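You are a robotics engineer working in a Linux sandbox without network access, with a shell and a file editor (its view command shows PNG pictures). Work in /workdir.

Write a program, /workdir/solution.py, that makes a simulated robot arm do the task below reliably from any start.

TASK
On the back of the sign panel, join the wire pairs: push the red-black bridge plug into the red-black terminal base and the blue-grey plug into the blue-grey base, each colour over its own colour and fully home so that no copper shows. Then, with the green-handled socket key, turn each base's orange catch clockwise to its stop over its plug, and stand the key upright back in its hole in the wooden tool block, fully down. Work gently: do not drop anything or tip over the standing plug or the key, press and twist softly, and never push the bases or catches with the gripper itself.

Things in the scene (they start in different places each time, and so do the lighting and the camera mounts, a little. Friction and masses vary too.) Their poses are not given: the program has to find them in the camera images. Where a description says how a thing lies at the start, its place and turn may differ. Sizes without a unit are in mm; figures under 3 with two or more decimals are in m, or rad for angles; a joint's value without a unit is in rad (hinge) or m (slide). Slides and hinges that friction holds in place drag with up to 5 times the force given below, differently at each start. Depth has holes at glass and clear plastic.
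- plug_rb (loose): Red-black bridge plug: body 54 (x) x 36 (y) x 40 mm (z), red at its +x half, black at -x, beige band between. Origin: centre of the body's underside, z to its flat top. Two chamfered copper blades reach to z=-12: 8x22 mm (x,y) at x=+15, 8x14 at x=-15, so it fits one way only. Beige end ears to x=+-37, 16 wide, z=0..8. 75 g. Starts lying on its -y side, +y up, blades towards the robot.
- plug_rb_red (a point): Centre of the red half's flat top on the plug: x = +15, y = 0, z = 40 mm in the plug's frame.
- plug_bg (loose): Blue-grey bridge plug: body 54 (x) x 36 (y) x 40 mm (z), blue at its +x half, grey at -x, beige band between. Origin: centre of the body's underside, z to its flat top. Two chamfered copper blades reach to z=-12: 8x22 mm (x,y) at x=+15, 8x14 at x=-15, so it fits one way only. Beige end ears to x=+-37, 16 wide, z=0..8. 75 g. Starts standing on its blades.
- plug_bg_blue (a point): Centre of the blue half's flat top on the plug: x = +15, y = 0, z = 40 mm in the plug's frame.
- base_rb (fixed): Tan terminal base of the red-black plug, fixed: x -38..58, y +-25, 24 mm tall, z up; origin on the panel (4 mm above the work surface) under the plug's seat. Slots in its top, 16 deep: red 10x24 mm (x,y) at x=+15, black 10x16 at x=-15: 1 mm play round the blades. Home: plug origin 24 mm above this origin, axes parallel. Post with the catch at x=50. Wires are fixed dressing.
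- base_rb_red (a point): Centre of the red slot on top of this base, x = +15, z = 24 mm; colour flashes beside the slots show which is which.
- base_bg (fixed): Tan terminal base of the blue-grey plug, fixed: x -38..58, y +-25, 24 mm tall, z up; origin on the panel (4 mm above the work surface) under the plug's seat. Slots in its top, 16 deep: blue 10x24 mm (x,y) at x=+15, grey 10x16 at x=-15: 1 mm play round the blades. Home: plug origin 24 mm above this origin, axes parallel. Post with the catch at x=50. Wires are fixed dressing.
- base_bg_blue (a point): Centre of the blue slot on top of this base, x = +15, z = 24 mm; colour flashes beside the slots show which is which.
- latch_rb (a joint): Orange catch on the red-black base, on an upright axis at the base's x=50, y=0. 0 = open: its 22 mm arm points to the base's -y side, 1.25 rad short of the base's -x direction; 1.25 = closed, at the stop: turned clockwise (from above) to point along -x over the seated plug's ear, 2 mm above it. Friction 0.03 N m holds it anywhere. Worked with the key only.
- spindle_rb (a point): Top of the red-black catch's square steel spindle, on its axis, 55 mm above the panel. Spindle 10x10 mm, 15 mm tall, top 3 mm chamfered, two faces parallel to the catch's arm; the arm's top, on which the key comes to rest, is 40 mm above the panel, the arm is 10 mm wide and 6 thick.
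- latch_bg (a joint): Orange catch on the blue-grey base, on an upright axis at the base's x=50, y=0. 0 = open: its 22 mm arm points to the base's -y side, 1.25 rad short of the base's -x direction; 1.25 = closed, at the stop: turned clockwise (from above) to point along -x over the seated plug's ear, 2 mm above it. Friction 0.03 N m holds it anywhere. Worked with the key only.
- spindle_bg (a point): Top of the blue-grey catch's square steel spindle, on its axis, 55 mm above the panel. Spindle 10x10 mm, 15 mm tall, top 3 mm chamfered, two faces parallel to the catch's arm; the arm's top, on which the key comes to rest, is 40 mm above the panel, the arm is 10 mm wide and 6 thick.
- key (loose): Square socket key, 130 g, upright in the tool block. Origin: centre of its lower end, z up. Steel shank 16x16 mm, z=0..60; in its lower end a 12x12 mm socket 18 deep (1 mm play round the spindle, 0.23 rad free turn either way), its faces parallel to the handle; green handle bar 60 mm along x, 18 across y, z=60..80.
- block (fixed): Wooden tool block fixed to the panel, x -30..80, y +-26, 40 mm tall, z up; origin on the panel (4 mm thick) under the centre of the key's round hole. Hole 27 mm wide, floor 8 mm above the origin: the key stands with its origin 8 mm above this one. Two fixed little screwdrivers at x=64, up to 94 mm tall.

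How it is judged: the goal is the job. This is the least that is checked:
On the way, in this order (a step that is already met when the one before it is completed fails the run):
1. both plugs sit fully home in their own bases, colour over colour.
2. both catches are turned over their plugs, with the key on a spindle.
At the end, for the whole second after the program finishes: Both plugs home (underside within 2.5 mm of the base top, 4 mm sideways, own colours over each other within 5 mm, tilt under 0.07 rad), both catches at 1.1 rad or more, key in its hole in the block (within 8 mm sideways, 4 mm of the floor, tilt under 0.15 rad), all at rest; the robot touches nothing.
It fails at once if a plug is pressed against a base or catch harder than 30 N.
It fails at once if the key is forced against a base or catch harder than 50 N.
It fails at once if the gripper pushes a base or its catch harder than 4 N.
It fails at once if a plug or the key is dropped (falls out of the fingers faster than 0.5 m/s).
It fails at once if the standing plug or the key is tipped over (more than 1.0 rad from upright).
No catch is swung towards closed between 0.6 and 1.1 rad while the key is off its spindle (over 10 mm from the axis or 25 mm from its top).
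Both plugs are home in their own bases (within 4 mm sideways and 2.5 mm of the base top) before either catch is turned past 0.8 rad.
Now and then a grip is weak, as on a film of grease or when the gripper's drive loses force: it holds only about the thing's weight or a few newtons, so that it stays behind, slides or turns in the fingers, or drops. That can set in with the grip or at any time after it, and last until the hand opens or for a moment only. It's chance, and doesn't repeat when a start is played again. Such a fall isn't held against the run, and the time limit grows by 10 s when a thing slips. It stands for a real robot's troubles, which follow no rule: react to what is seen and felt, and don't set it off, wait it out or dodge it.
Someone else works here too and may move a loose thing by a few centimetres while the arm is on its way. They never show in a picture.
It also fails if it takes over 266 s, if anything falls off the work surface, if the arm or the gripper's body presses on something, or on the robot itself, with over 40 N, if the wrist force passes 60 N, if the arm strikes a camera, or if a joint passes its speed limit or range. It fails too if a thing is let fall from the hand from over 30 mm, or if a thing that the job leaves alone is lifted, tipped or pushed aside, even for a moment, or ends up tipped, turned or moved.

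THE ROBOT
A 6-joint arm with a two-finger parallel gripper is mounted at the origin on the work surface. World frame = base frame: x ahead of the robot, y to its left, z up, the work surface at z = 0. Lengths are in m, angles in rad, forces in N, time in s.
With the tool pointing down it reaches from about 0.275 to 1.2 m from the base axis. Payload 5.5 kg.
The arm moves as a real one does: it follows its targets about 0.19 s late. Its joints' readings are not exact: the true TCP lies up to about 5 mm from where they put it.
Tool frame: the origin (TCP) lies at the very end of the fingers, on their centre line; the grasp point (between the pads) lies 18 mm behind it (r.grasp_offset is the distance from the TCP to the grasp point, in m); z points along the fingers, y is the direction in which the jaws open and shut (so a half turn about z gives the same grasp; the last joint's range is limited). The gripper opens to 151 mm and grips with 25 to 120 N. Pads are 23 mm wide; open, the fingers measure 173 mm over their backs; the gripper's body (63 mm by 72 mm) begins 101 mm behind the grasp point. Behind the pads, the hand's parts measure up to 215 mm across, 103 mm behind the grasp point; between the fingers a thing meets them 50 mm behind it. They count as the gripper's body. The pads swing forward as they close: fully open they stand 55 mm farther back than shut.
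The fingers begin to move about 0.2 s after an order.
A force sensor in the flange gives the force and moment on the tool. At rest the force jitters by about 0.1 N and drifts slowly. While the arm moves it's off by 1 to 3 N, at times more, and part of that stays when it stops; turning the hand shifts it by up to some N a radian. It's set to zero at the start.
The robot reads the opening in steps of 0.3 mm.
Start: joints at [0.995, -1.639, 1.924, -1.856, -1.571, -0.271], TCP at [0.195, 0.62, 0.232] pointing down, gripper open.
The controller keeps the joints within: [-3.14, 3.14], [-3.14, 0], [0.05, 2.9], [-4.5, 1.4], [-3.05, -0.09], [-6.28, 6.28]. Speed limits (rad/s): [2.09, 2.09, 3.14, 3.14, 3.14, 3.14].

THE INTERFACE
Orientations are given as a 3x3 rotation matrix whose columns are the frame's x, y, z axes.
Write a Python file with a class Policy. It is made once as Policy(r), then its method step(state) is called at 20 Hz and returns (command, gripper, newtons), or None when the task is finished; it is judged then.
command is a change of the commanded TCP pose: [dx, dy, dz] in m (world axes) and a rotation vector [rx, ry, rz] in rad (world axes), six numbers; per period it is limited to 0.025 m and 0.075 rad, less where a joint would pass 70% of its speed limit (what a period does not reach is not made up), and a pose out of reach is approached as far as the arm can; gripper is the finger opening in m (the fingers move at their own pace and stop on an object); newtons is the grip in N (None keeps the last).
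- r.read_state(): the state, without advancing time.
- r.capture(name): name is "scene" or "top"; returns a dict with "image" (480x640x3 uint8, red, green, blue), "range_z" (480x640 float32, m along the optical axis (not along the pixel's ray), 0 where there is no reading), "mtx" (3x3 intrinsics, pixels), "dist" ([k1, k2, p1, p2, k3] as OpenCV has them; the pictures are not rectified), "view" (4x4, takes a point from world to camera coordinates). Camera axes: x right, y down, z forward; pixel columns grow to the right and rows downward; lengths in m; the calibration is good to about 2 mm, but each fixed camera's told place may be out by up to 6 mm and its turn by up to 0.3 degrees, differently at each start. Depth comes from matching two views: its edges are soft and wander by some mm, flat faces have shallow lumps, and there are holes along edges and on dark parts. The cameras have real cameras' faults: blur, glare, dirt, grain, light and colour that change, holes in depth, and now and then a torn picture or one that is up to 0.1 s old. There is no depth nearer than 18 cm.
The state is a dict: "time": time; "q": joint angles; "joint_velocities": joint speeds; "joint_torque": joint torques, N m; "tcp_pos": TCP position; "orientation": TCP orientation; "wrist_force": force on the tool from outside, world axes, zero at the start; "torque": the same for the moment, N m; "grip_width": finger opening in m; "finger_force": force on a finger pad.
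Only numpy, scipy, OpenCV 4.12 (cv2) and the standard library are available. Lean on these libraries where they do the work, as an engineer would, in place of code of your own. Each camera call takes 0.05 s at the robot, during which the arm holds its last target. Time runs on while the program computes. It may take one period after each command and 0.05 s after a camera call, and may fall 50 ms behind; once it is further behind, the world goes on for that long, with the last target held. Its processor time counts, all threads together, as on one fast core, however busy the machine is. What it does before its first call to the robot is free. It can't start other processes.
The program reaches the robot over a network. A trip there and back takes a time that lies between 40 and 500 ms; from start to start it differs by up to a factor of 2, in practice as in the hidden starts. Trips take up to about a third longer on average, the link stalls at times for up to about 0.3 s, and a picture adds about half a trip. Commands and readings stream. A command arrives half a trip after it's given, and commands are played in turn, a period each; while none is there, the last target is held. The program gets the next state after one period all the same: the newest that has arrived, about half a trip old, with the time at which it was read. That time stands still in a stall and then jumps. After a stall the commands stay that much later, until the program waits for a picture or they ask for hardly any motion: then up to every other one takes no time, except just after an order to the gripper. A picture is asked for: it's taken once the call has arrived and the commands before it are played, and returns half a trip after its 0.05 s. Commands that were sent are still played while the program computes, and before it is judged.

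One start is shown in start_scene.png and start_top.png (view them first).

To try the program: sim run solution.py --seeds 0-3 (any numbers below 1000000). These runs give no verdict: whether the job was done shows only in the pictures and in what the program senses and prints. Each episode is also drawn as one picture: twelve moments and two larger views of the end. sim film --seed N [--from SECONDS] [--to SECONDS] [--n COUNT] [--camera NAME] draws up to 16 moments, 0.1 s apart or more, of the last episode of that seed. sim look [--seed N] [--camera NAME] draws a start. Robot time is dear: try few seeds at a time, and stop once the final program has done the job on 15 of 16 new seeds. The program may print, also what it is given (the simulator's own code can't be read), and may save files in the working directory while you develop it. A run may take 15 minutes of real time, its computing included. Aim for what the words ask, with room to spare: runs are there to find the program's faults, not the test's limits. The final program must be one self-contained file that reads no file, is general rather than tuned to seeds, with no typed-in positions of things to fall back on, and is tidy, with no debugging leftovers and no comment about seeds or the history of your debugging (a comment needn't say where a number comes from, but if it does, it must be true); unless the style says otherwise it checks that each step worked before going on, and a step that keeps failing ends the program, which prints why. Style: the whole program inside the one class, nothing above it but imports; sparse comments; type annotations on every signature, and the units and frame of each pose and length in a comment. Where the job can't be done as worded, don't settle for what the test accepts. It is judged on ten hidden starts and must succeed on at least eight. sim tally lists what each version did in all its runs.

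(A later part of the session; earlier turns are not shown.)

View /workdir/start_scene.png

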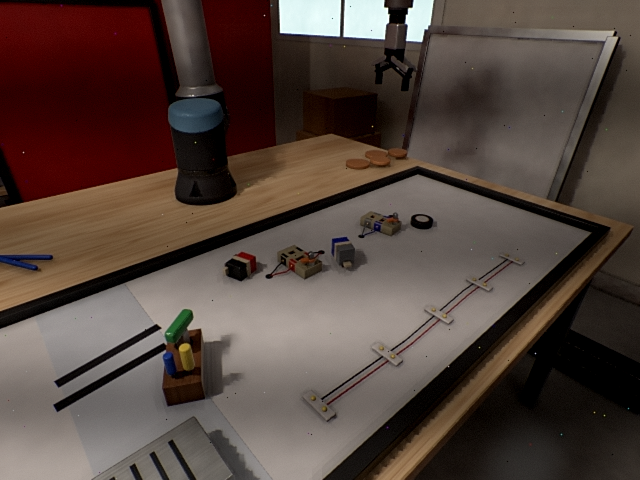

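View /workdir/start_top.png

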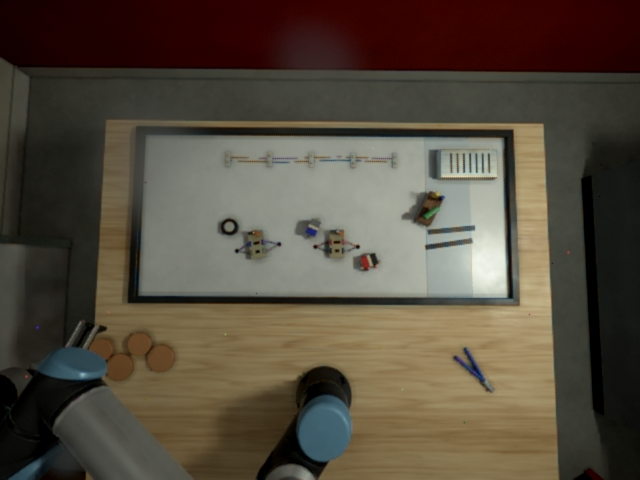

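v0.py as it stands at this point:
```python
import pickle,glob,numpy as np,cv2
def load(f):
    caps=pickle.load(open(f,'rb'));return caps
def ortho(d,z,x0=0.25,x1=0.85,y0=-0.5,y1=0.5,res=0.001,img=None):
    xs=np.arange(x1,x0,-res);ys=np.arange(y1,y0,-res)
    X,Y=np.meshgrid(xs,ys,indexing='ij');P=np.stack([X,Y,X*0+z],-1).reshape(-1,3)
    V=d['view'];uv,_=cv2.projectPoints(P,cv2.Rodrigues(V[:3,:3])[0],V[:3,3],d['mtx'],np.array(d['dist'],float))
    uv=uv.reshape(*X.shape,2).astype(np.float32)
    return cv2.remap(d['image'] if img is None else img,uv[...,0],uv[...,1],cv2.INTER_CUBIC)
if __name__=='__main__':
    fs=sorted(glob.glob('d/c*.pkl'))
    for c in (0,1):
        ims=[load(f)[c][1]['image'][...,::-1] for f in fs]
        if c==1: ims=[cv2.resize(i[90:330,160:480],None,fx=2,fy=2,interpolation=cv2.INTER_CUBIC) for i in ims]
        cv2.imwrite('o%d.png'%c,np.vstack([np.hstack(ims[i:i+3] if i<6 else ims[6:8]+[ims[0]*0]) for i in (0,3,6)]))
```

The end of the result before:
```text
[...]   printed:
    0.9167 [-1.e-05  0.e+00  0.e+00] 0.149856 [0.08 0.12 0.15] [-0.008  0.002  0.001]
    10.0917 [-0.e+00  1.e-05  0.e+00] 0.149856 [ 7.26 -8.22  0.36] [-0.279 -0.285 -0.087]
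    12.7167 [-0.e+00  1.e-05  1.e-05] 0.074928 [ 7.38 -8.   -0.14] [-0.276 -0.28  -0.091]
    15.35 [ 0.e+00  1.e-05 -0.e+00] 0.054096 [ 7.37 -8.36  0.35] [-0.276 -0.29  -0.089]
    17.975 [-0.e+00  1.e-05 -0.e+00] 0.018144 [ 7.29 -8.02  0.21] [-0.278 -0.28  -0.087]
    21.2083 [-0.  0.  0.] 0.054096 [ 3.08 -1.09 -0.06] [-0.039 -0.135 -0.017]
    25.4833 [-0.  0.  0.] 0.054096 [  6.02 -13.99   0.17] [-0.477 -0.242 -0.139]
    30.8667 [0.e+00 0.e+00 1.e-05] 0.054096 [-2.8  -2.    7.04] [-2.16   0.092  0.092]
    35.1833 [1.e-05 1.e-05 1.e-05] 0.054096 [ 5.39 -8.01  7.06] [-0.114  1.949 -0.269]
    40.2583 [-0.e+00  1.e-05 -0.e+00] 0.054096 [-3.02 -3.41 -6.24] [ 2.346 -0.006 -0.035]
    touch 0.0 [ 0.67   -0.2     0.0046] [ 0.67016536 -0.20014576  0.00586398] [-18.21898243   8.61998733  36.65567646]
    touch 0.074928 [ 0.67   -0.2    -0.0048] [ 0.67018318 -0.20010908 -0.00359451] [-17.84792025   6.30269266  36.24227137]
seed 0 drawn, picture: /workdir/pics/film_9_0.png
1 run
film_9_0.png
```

```bash
cd /workdir; cat > v2.py <<'E'
import pickle,numpy as np,cv2
np.set_printoptions(precision=3,suppress=True,linewidth=200)
log,caps=pickle.load(open('e/p1.pkl','rb'))
def proj(d,p):
    V=d['view'];return cv2.projectPoints(np.array(p,float).reshape(-1,3),cv2.Rodrigues(V[:3,:3])[0],V[:3,3],d['mtx'],np.array(d['dist'],float))[0].reshape(-1,2)
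T=[]
for st,c in caps[1:]:
    d=c[0];im=((c[0]['image']/255.+c[1]['image']/255.)/2)**0.6*300
    u,v=proj(d,st['tcp_pos']-st['orientation'][:,2]*0.07)[0].astype(int)
    im=cv2.resize(np.clip(im,0,255).astype(np.uint8)[v-80:v+80,u-80:u+80,::-1],None,fx=4,fy=4,interpolation=cv2.INTER_CUBIC)
    q=(proj(d,st['tcp_pos'])[0]-[u-80,v-80]+.5)*4
    cv2.circle(im,tuple(q.astype(int)),3,(0,0,255),-1);T.append(im)
cv2.imwrite('z0.png',np.vstack([np.hstack(T[i:i+3]) for i in (0,3,6)]))
cv2.imwrite('z1.png',np.vstack([np.hstack([caps[j][1][2]['image'][...,::-1] for j in i]) for i in ((1,5,6),(7,8,9))]))
for tag in ('t0',):
  for l in [l for l in log if l['tag']==tag][-40:]: print(round(l['time'],3),l['cp'][2]*1000,l['tcp_pos']*1000,l['wrist_force'],l['torque'])
for l in log[10:200:4]: print(round(l['time'],3),l['cp']*1000,l['tcp_pos']*1000,l['wrist_force'],l['torque'],l['q'][5].round(2))
E
python3 v2.py
```

View /workdir/z0.png

View /workdir/z1.png

```text
46.342 8.399999999999984 [ 669.997 -199.996   10.009] [ 7.152 -7.937 -0.207] [-0.275 -0.293 -0.094]
46.392 8.199999999999983 [ 669.996 -199.996    9.806] [ 7.297 -7.943  0.232] [-0.28  -0.289 -0.088]
46.442 7.999999999999983 [ 669.997 -199.991    9.61 ] [ 7.483 -7.86   0.035] [-0.273 -0.283 -0.088]
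46.492 7.799999999999983 [ 669.999 -199.987    9.408] [ 7.5   -7.772 -0.296] [-0.274 -0.28  -0.084]
46.542 7.599999999999984 [ 669.997 -199.996    9.203] [ 7.212 -7.752  0.01 ] [-0.281 -0.283 -0.086]
46.592 7.3999999999999835 [ 670.    -199.999    9.011] [ 7.587 -8.072  0.285] [-0.277 -0.289 -0.091]
46.642 7.199999999999984 [ 669.995 -199.993    8.809] [ 7.61  -8.297  0.236] [-0.275 -0.288 -0.083]
46.692 6.999999999999985 [ 669.996 -199.994    8.611] [ 7.452 -7.972  0.309] [-0.28  -0.289 -0.089]
46.742 6.799999999999985 [ 669.995 -199.993    8.41 ] [ 7.197 -8.346  0.175] [-0.28  -0.295 -0.093]
46.792 6.599999999999985 [ 669.991 -199.996    8.207] [ 7.592 -7.788  0.355] [-0.274 -0.289 -0.086]
46.842 6.399999999999985 [ 669.996 -199.999    8.011] [ 7.623 -7.808  0.168] [-0.274 -0.294 -0.085]
46.892 6.199999999999986 [ 669.997 -199.987    7.811] [ 7.578 -7.982  0.449] [-0.271 -0.287 -0.089]
46.942 5.999999999999987 [ 670.001 -199.993    7.609] [ 7.604 -7.911  0.084] [-0.27  -0.296 -0.09 ]
46.992 5.7999999999999865 [ 670.    -199.993    7.411] [ 7.548 -7.91  -0.031] [-0.272 -0.291 -0.084]
47.042 5.599999999999987 [ 669.998 -199.997    7.212] [ 7.611 -8.035  0.19 ] [-0.277 -0.293 -0.083]
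47.092 5.399999999999987 [ 669.99  -199.993    7.001] [ 7.478 -7.618  0.517] [-0.262 -0.289 -0.086]
47.142 5.199999999999988 [ 669.996 -199.994    6.806] [ 7.516 -7.818  0.337] [-0.272 -0.286 -0.088]
47.192 4.999999999999988 [ 669.998 -199.99     6.609] [ 7.768 -7.719 -0.013] [-0.272 -0.283 -0.087]
47.242 4.799999999999988 [ 669.992 -199.997    6.409] [ 7.583 -7.769 -0.093] [-0.262 -0.283 -0.079]
47.292 4.599999999999989 [ 669.995 -199.997    6.206] [ 7.566 -8.035  0.232] [-0.273 -0.289 -0.09 ]
47.342 4.599999999999989 [ 670.026 -200.019    6.08 ] [ 4.314 -6.53   7.243] [ 0.33   0.935 -0.073]
47.392 4.599999999999989 [ 670.044 -200.032    6.033] [ 1.597 -5.304 12.696] [ 0.841  1.972 -0.068]
47.433 4.599999999999989 [ 670.061 -200.051    6.004] [-0.255 -4.274 16.572] [ 1.221  2.812 -0.069]
47.492 4.599999999999989 [ 670.08  -200.076    5.959] [-3.25  -3.1   22.158] [ 1.755  3.971 -0.067]
47.542 4.599999999999989 [ 670.111 -200.097    5.926] [-5.492 -1.963 26.812] [ 2.154  4.827 -0.073]
47.592 4.599999999999989 [ 670.129 -200.111    5.896] [-7.848 -0.951 31.601] [ 2.598  5.771 -0.072]
47.642 4.599999999999989 [ 670.142 -200.125    5.881] [-8.915 -0.158 33.802] [ 2.85   6.321 -0.069]
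47.692 4.599999999999989 [ 670.151 -200.141    5.875] [-9.871  0.036 35.179] [ 2.985  6.624 -0.067]
47.742 4.599999999999989 [ 670.16  -200.139    5.873] [-10.535   0.189  36.162] [ 3.058  6.802 -0.061]
47.792 4.599999999999989 [ 670.152 -200.144    5.864] [-10.703   0.377  36.331] [ 3.101  6.889 -0.067]
47.842 4.599999999999989 [ 670.154 -200.14     5.862] [-10.757   0.577  36.586] [ 3.119  6.948 -0.068]
47.892 4.599999999999989 [ 670.157 -200.146    5.862] [-10.519   0.338  36.756] [ 3.135  6.979 -0.067]
47.942 4.599999999999989 [ 670.161 -200.143    5.865] [-11.01    0.457  36.932] [ 3.144  6.99  -0.066]
47.992 4.599999999999989 [ 670.158 -200.148    5.865] [-10.822   0.502  36.837] [ 3.151  7.001 -0.065]
48.042 4.599999999999989 [ 670.163 -200.151    5.871] [-11.064   0.272  37.065] [ 3.152  7.006 -0.071]
48.092 4.599999999999989 [ 670.159 -200.145    5.864] [-10.709   0.518  36.749] [ 3.15   7.016 -0.066]
48.142 4.599999999999989 [ 670.157 -200.144    5.858] [-11.188   0.504  36.881] [ 3.152  7.016 -0.071]
48.192 4.599999999999989 [ 670.166 -200.151    5.869] [-10.703   0.485  36.69 ] [ 3.144  6.997 -0.07 ]
48.242 4.599999999999989 [ 670.162 -200.138    5.864] [-10.955   0.508  37.165] [ 3.151  7.015 -0.065]
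48.292 4.599999999999989 [ 670.164 -200.144    5.868] [-10.713   0.471  36.957] [ 3.155  7.009 -0.062]
0.417 [195.077 620.048 232.007] [195.081 620.053 232.01 ] [-0.242 -0.061 -0.022] [-0.003  0.008 -0.003] -0.27
0.617 [195.077 620.048 232.007] [195.076 620.057 232.013] [ 0.089 -0.185  0.224] [-0.009  0.001  0.003] -0.27
0.817 [195.077 620.048 232.007] [195.08  620.052 232.01 ] [-0.093 -0.328 -0.036] [-0.     0.005 -0.001] -0.27
1.942 [196.064 618.345 231.961] [195.07  620.055 232.007] [ 0.084  0.029 -0.056] [-0.001 -0.002 -0.002] -0.27
2.142 [200.319 610.997 231.764] [195.157 619.964 232.019] [0.027 0.282 0.087] [ 0.015  0.017 -0.002] -0.27
2.342 [207.702 598.248 231.422] [196.469 617.655 231.937] [-0.01   0.759 -0.196] [ 0.046  0.019 -0.001] -0.27
2.542 [217.961 580.535 230.947] [200.749 610.302 231.747] [-1.152  0.354  0.031] [ 0.05   0.026 -0.007] -0.27
2.742 [230.842 558.292 230.35 ] [208.135 597.628 231.431] [ 0.234  1.154 -1.075] [ 0.044  0.025 -0.002] -0.27
2.942 [246.094 531.958 229.643] [218.403 579.998 230.976] [ 1.15   0.973 -0.165] [ 0.048  0.005 -0.005] -0.28
3.142 [263.462 501.968 228.838] [231.314 557.837 230.412] [0.562 0.186 0.107] [ 0.028 -0.005  0.008] -0.28
3.342 [282.695 468.759 227.947] [246.603 531.584 229.731] [ 1.083 -0.817 -0.498] [ 0.025 -0.013 -0.005] -0.29
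3.533 [303.539 432.768 226.981] [263.241 502.978 228.969] [ 2.209  0.187 -1.398] [ 0.03  -0.035 -0.009] -0.31
3.742 [325.742 394.43  225.952] [283.331 468.586 228.13 ] [ 1.475 -0.865 -0.215] [ 0.016 -0.04  -0.013] -0.33
3.942 [349.05  354.183 224.872] [304.168 432.655 227.105] [ 1.811  0.2   -1.404] [-0.004 -0.074 -0.012] -0.35
4.142 [373.212 312.463 223.753] [326.389 394.425 226.06 ] [ 2.741 -2.489 -0.719] [-0.007 -0.099 -0.014] -0.38
4.342 [397.974 269.706 222.605] [349.697 354.299 224.955] [ 2.717 -1.723 -0.888] [-0.02  -0.115 -0.028] -0.42
4.542 [423.084 226.349 221.442] [373.848 312.716 223.819] [ 4.589 -0.308 -0.812] [-0.03  -0.143 -0.026] -0.46
4.742 [448.289 182.828 220.274] [398.588 270.105 222.654] [ 4.533 -2.921  0.404] [-0.062 -0.154 -0.025] -0.5
4.942 [473.336 139.58  219.113] [423.641 226.885 221.483] [ 5.797 -2.233  0.984] [-0.083 -0.171 -0.029] -0.54
5.142 [497.971  97.041 217.971] [448.78  183.484 220.305] [ 2.983 -3.813 -2.728] [-0.103 -0.191 -0.035] -0.57
5.342 [521.944  55.648 216.861] [473.748 140.326 219.184] [ 5.667 -3.433  0.374] [-0.112 -0.212 -0.04 ] -0.6
5.542 [545.     15.838 215.792] [498.297  97.845 218.071] [ 5.857 -3.641  0.911] [-0.14  -0.235 -0.053] -0.61
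5.742 [566.887 -21.954 214.778] [522.176  56.486 216.996] [ 6.882 -5.121  1.085] [-0.154 -0.242 -0.057] -0.63
5.942 [587.352 -57.291 213.83 ] [545.13   16.686 215.941] [ 7.738 -4.87   0.517] [-0.191 -0.263 -0.062] -0.63
6.142 [606.142 -89.736 212.959] [566.926 -21.119 214.943] [ 6.053 -5.131  0.353] [-0.195 -0.27  -0.071] -0.62
6.342 [ 623.005 -118.853  212.178] [587.305 -56.469 214.001] [ 6.366 -6.437  0.333] [-0.214 -0.285 -0.07 ] -0.62
6.542 [ 637.687 -144.205  211.497] [606.012 -88.929 213.112] [ 6.15  -7.379  0.012] [-0.237 -0.288 -0.072] -0.6
6.742 [ 649.937 -165.357  210.93 ] [ 622.8   -118.059  212.313] [ 7.078 -7.068  0.362] [-0.255 -0.282 -0.071] -0.59
6.942 [ 659.5   -181.87   210.487] [ 637.412 -143.422  211.601] [ 7.324 -7.117  0.344] [-0.285 -0.29  -0.078] -0.58
7.142 [ 666.125 -193.31   210.18 ] [ 649.601 -164.578  211.014] [ 7.25  -7.112  1.155] [-0.279 -0.296 -0.08 ] -0.57
7.342 [ 669.559 -199.238  210.02 ] [ 659.106 -181.09   210.539] [ 8.373 -8.304  0.015] [-0.303 -0.303 -0.083] -0.55
7.542 [ 670.    -200.     204.856] [ 665.684 -192.524  210.196] [ 7.848 -7.199 -0.222] [-0.308 -0.308 -0.086] -0.55
7.733 [ 670.    -200.     171.111] [ 669.017 -198.31   210.007] [ 7.51  -7.534  0.115] [-0.305 -0.303 -0.089] -0.54
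7.942 [ 670.    -200.     122.551] [ 670.235 -200.007  201.527] [ 7.139 -7.702  2.048] [-0.292 -0.282 -0.091] -0.54
8.133 [ 670.   -200.     78.93] [ 670.525 -200.28   170.704] [ 7.071 -8.553  0.607] [-0.279 -0.283 -0.083] -0.54
8.333 [ 670. -200.   60.] [ 670.508 -200.296  124.606] [ 7.819 -9.935  0.71 ] [-0.282 -0.293 -0.09 ] -0.54
8.542 [ 670. -200.   60.] [ 670.094 -200.066   81.513] [ 7.621 -7.935 -1.218] [-0.27  -0.273 -0.083] -0.54
8.742 [ 670. -200.   60.] [ 669.756 -199.87    63.015] [ 7.914 -8.089 -0.329] [-0.269 -0.289 -0.085] -0.54
8.942 [ 670. -200.   60.] [ 669.95  -199.961   60.329] [ 7.54  -8.193 -0.041] [-0.278 -0.287 -0.082] -0.54
9.142 [ 670. -200.   60.] [ 669.996 -199.984   60.041] [ 7.39  -7.938  0.35 ] [-0.285 -0.283 -0.079] -0.54
9.342 [ 670. -200.   60.] [ 669.999 -199.998   60.007] [ 7.501 -8.124  0.092] [-0.279 -0.286 -0.085] -0.54
9.542 [ 670. -200.   60.] [ 669.997 -199.998   60.005] [ 7.394 -8.12   0.107] [-0.282 -0.275 -0.094] -0.54
9.742 [ 670. -200.   60.] [ 669.999 -199.992   60.006] [ 6.934 -8.105  0.23 ] [-0.276 -0.277 -0.086] -0.54
9.942 [ 670. -200.   60.] [ 669.996 -199.998   60.002] [ 7.511 -8.084  0.111] [-0.286 -0.282 -0.084] -0.54
11.067 [ 670. -200.   60.] [ 670.003 -199.996   60.009] [ 7.408 -8.023  0.146] [-0.282 -0.289 -0.088] -0.54
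11.267 [ 670. -200.   60.] [ 670.    -199.995   60.001] [ 7.397 -8.11   0.187] [-0.283 -0.282 -0.086] -0.54
11.467 [ 670. -200.   60.] [ 670.013 -200.004   60.014] [ 7.186 -8.155  0.006] [-0.28  -0.282 -0.087] -0.54
11.667 [ 670. -200.   60.] [ 669.997 -199.994   60.006] [ 7.232 -8.407  0.218] [-0.283 -0.286 -0.09 ] -0.54
```

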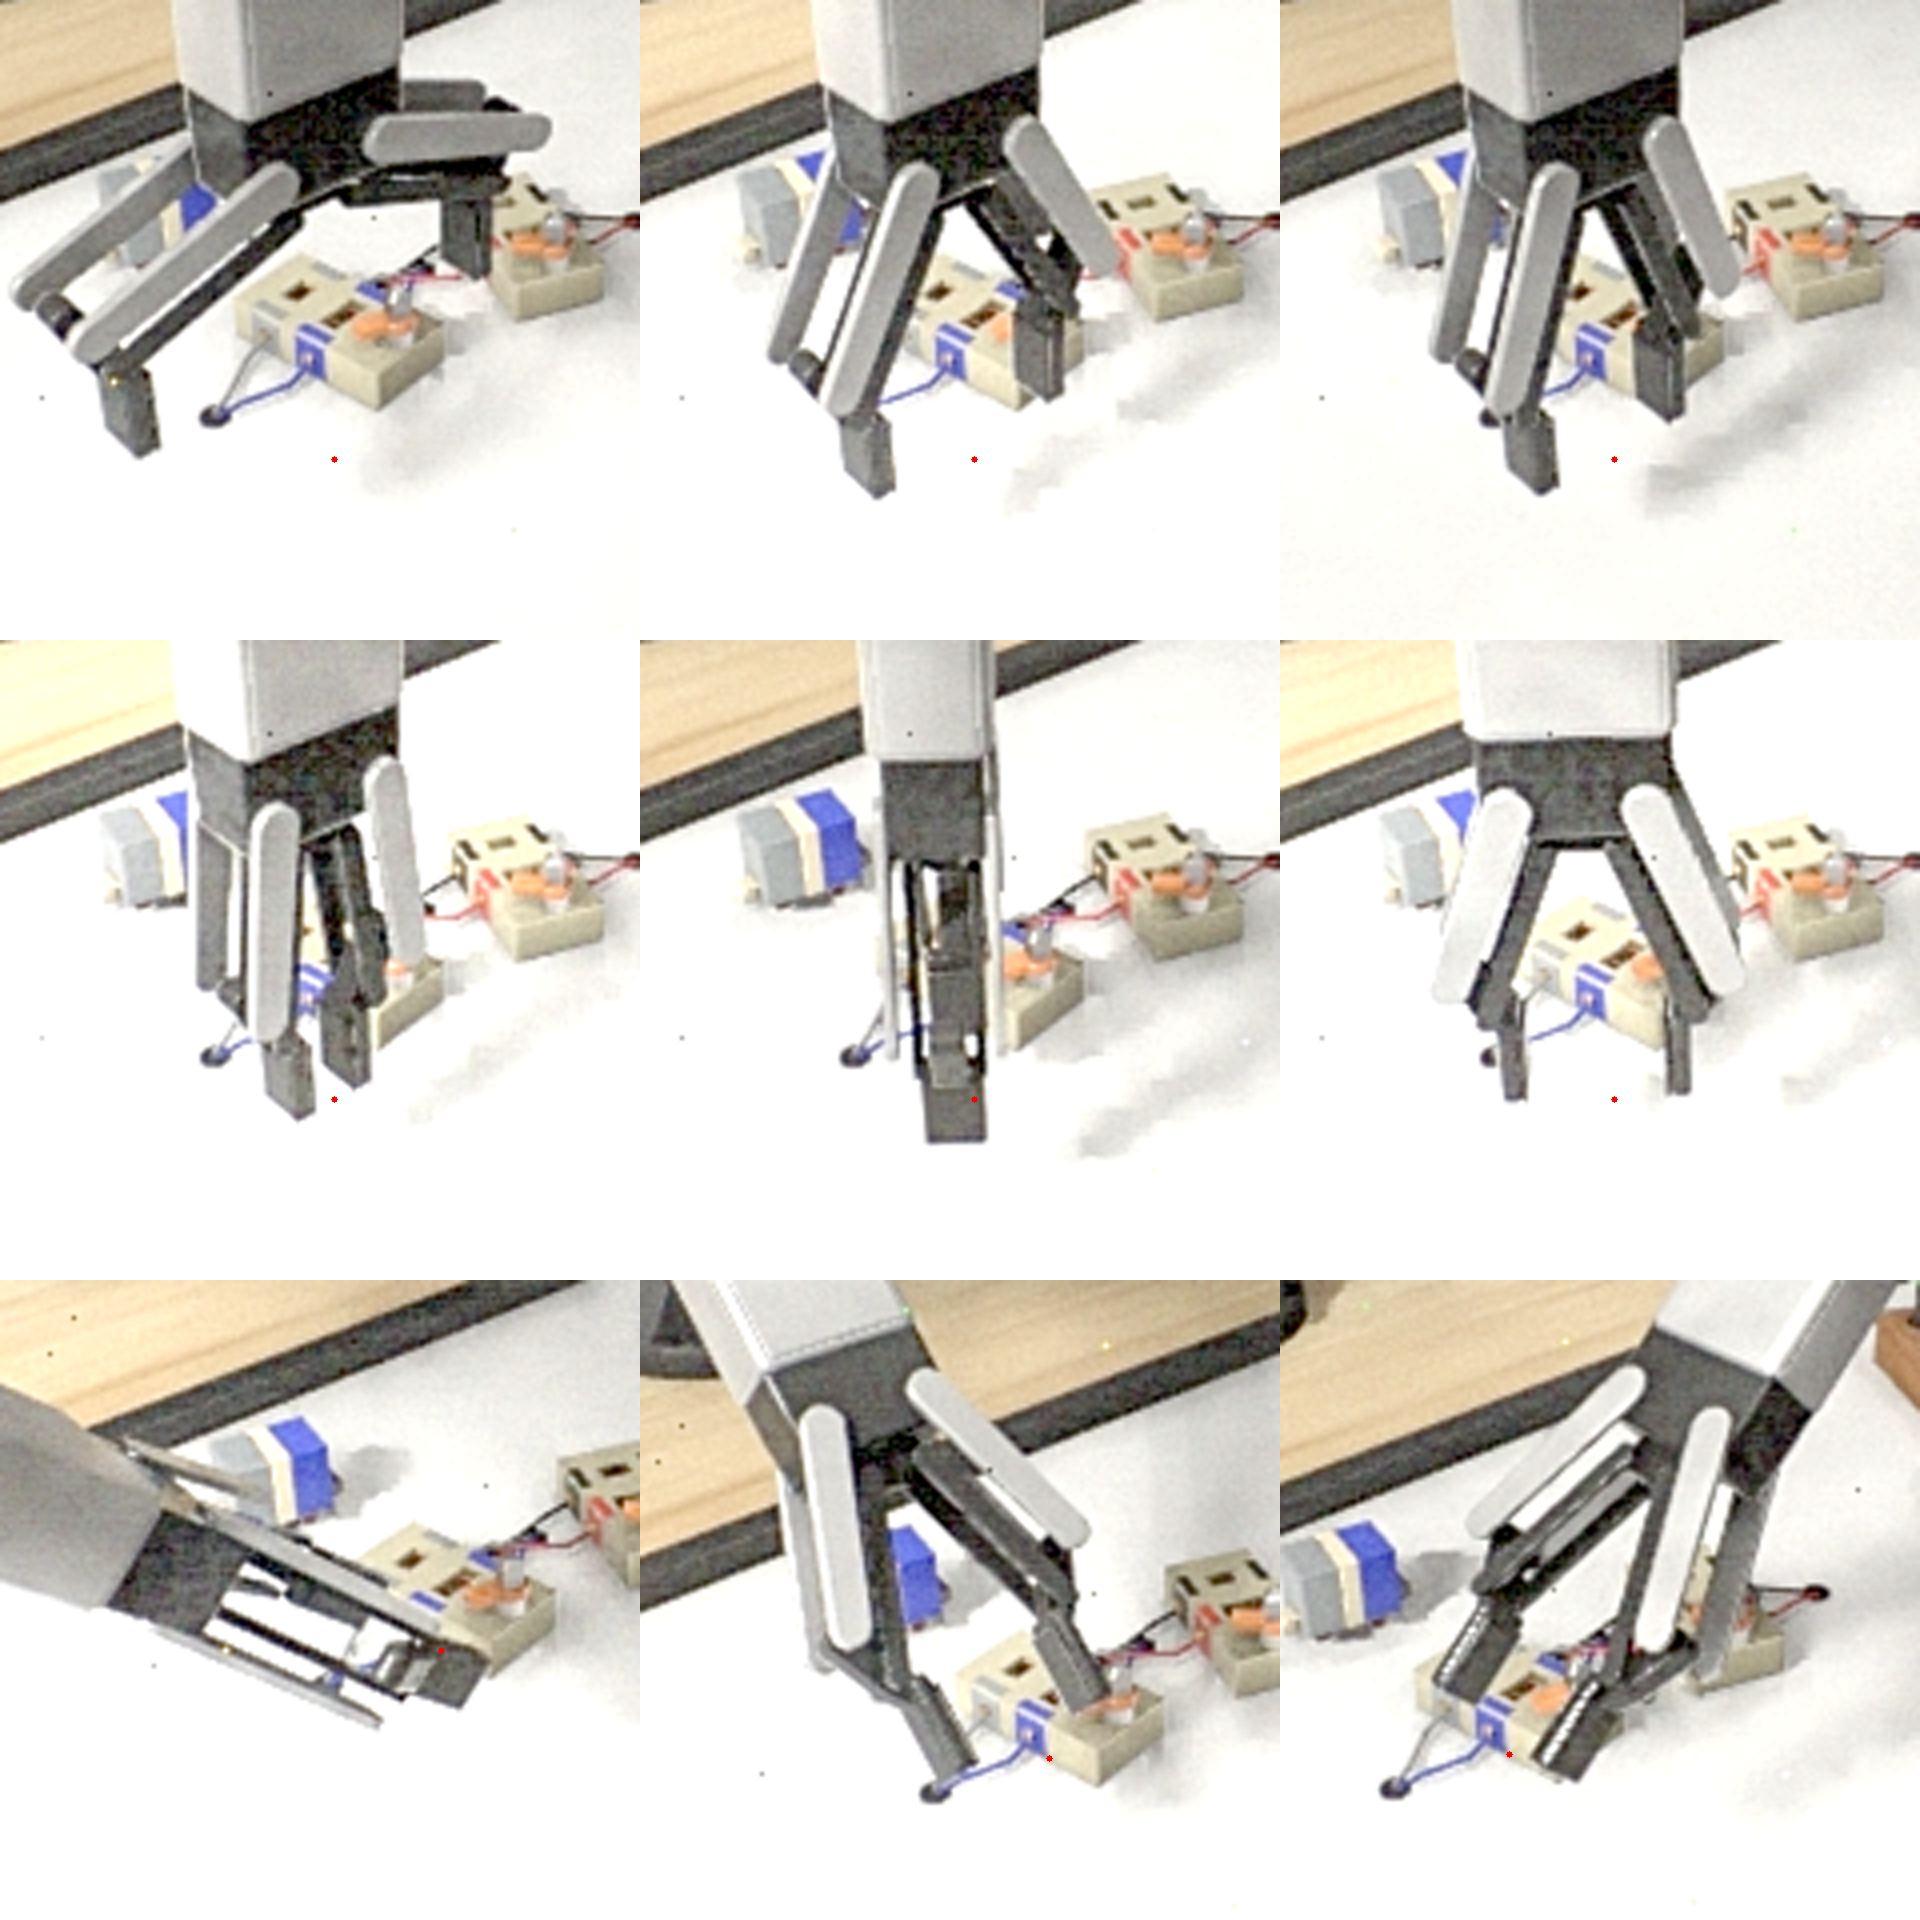

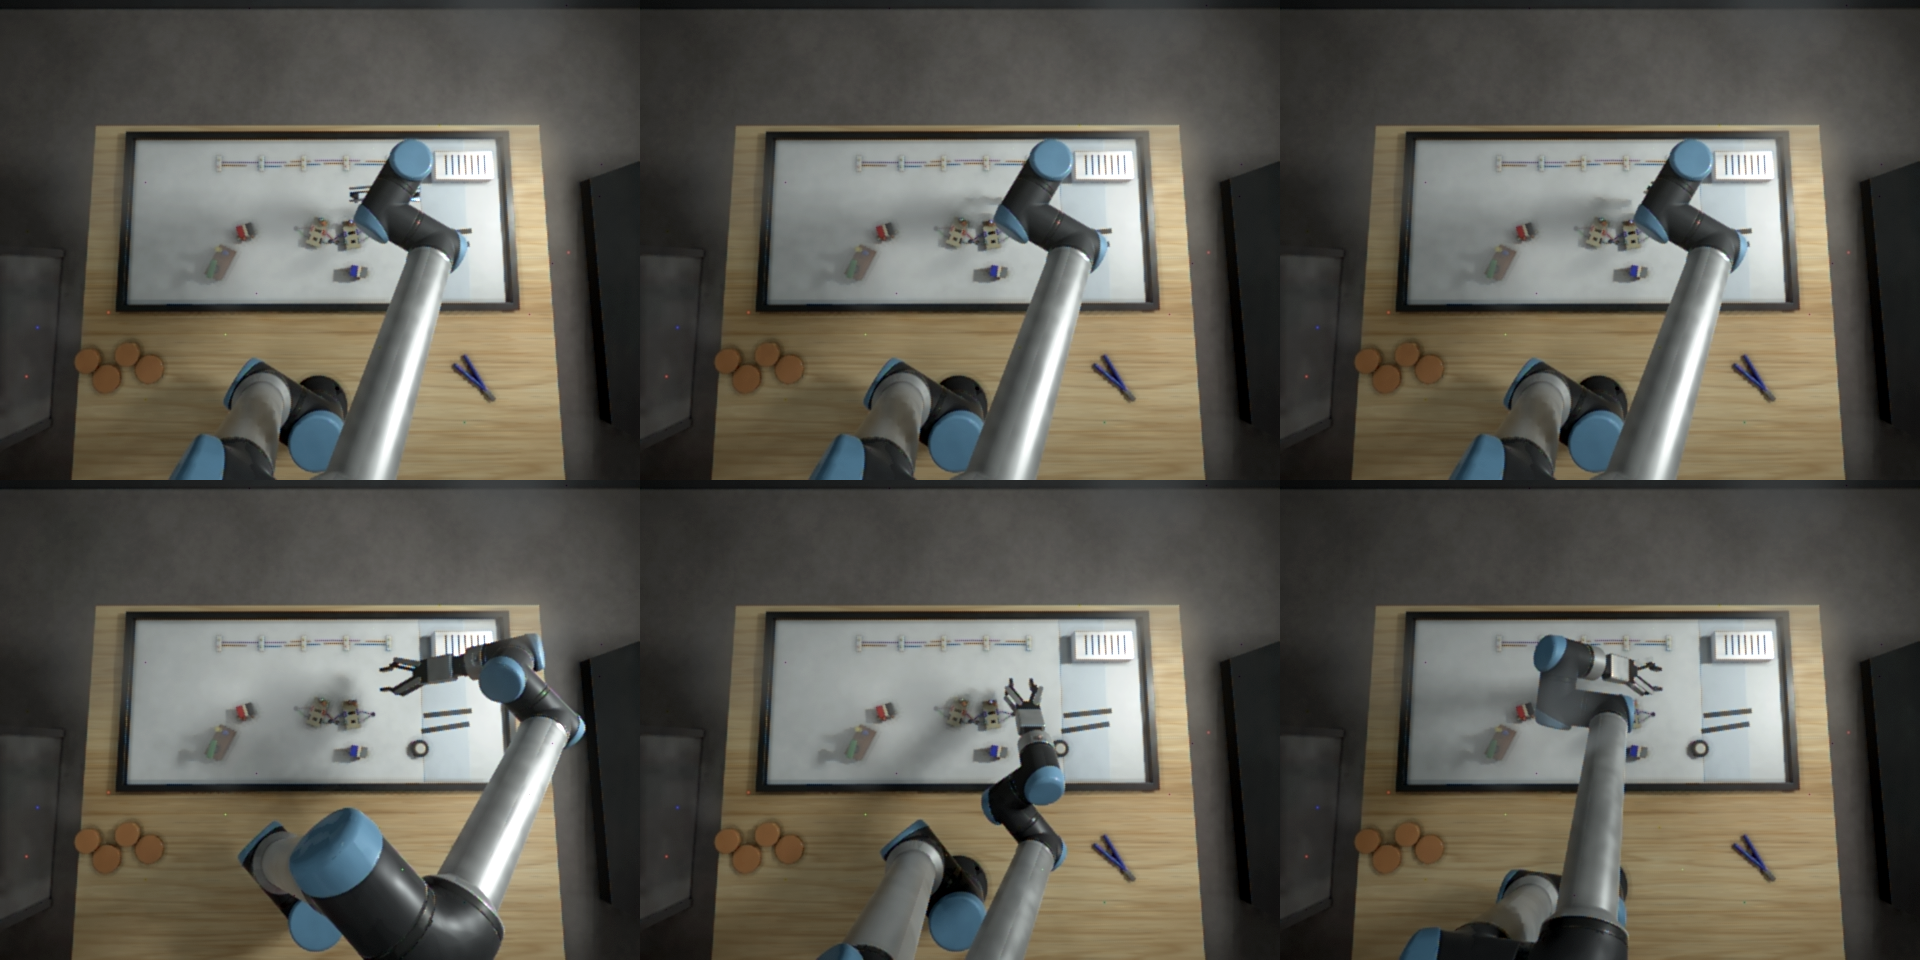

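```bash
cd /workdir; cat > v3.py <<'E'
from v0 import *
fs=sorted(glob.glob('d/c*.pkl'))
T=[]
for k,(u,v) in [(1,(342,298)),(4,(328,290)),(3,(288,315)),(5,(235,312)),(3,(215,300)),(1,(120,312)),(6,(292,275)),(4,(300,238)),(7,(210,260))]:
    ds=[d for n,d in load(fs[k])[0::2]]
    im=np.mean([d['image'] for d in ds],0)[v-40:v+40,u-40:u+40,::-1]
    im=np.clip((im/np.percentile(im,90))**.75*230,0,255).astype(np.uint8)
    T.append(cv2.resize(im,None,fx=8,fy=8,interpolation=cv2.INTER_CUBIC))
cv2.imwrite('z0.png',np.vstack([np.hstack(T[i:i+3]) for i in (0,3,6)]))
for f in fs:
    c=load(f)
    for j in (0,1):
        print([d['image'][200:300,200:400].mean((0,1)).round(0).tolist() for n,d in c[j::2]], np.linalg.inv(c[j][1]['view'])[:3,3].round(3))
E
python3 v3.py
```

View /workdir/z0.png

```text
[[87.0, 82.0, 75.0], [175.0, 168.0, 156.0], [181.0, 174.0, 162.0], [165.0, 158.0, 146.0]] [ 1.062 -0.481  0.493]
[[142.0, 146.0, 143.0], [142.0, 146.0, 143.0], [137.0, 141.0, 138.0], [141.0, 146.0, 143.0]] [ 0.44  -0.011  1.202]
[[112.0, 107.0, 99.0], [146.0, 140.0, 131.0], [148.0, 142.0, 133.0], [147.0, 141.0, 132.0]] [ 1.065 -0.503  0.455]
[[122.0, 130.0, 127.0], [122.0, 130.0, 127.0], [110.0, 117.0, 114.0], [118.0, 125.0, 122.0]] [0.423 0.    1.223]
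[[141.0, 132.0, 122.0], [156.0, 147.0, 136.0], [156.0, 147.0, 136.0], [154.0, 145.0, 134.0]] [ 1.069 -0.493  0.479]
[[137.0, 148.0, 158.0], [141.0, 153.0, 162.0], [141.0, 153.0, 162.0], [141.0, 153.0, 162.0]] [0.432 0.012 1.214]
[[172.0, 160.0, 142.0], [170.0, 159.0, 141.0], [187.0, 175.0, 156.0], [170.0, 159.0, 141.0]] [ 1.082 -0.475  0.479]
[[87.0, 87.0, 79.0], [85.0, 86.0, 77.0], [89.0, 90.0, 81.0], [92.0, 93.0, 84.0]] [0.434 0.017 1.228]
[[174.0, 161.0, 149.0], [177.0, 163.0, 151.0], [145.0, 134.0, 123.0], [174.0, 161.0, 148.0]] [ 1.081 -0.49   0.48 ]
[[144.0, 146.0, 140.0], [144.0, 146.0, 140.0], [144.0, 146.0, 140.0], [144.0, 146.0, 140.0]] [0.447 0.    1.229]
[[154.0, 144.0, 133.0], [165.0, 154.0, 143.0], [163.0, 153.0, 142.0], [162.0, 152.0, 140.0]] [ 1.078 -0.465  0.48 ]
[[112.0, 111.0, 98.0], [112.0, 112.0, 98.0], [111.0, 111.0, 98.0], [111.0, 110.0, 97.0]] [ 0.424 -0.013  1.226]
[[166.0, 151.0, 139.0], [166.0, 151.0, 139.0], [166.0, 151.0, 139.0], [166.0, 151.0, 139.0]] [ 1.064 -0.487  0.486]
[[115.0, 114.0, 112.0], [116.0, 115.0, 113.0], [116.0, 115.0, 113.0], [116.0, 115.0, 113.0]] [ 0.46  -0.014  1.216]
[[158.0, 148.0, 142.0], [121.0, 113.0, 108.0], [121.0, 113.0, 108.0], [127.0, 118.0, 113.0]] [ 1.057 -0.498  0.454]
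[[135.0, 135.0, 124.0], [133.0, 133.0, 122.0], [133.0, 133.0, 122.0], [133.0, 133.0, 122.0]] [ 0.419 -0.009  1.207]
```

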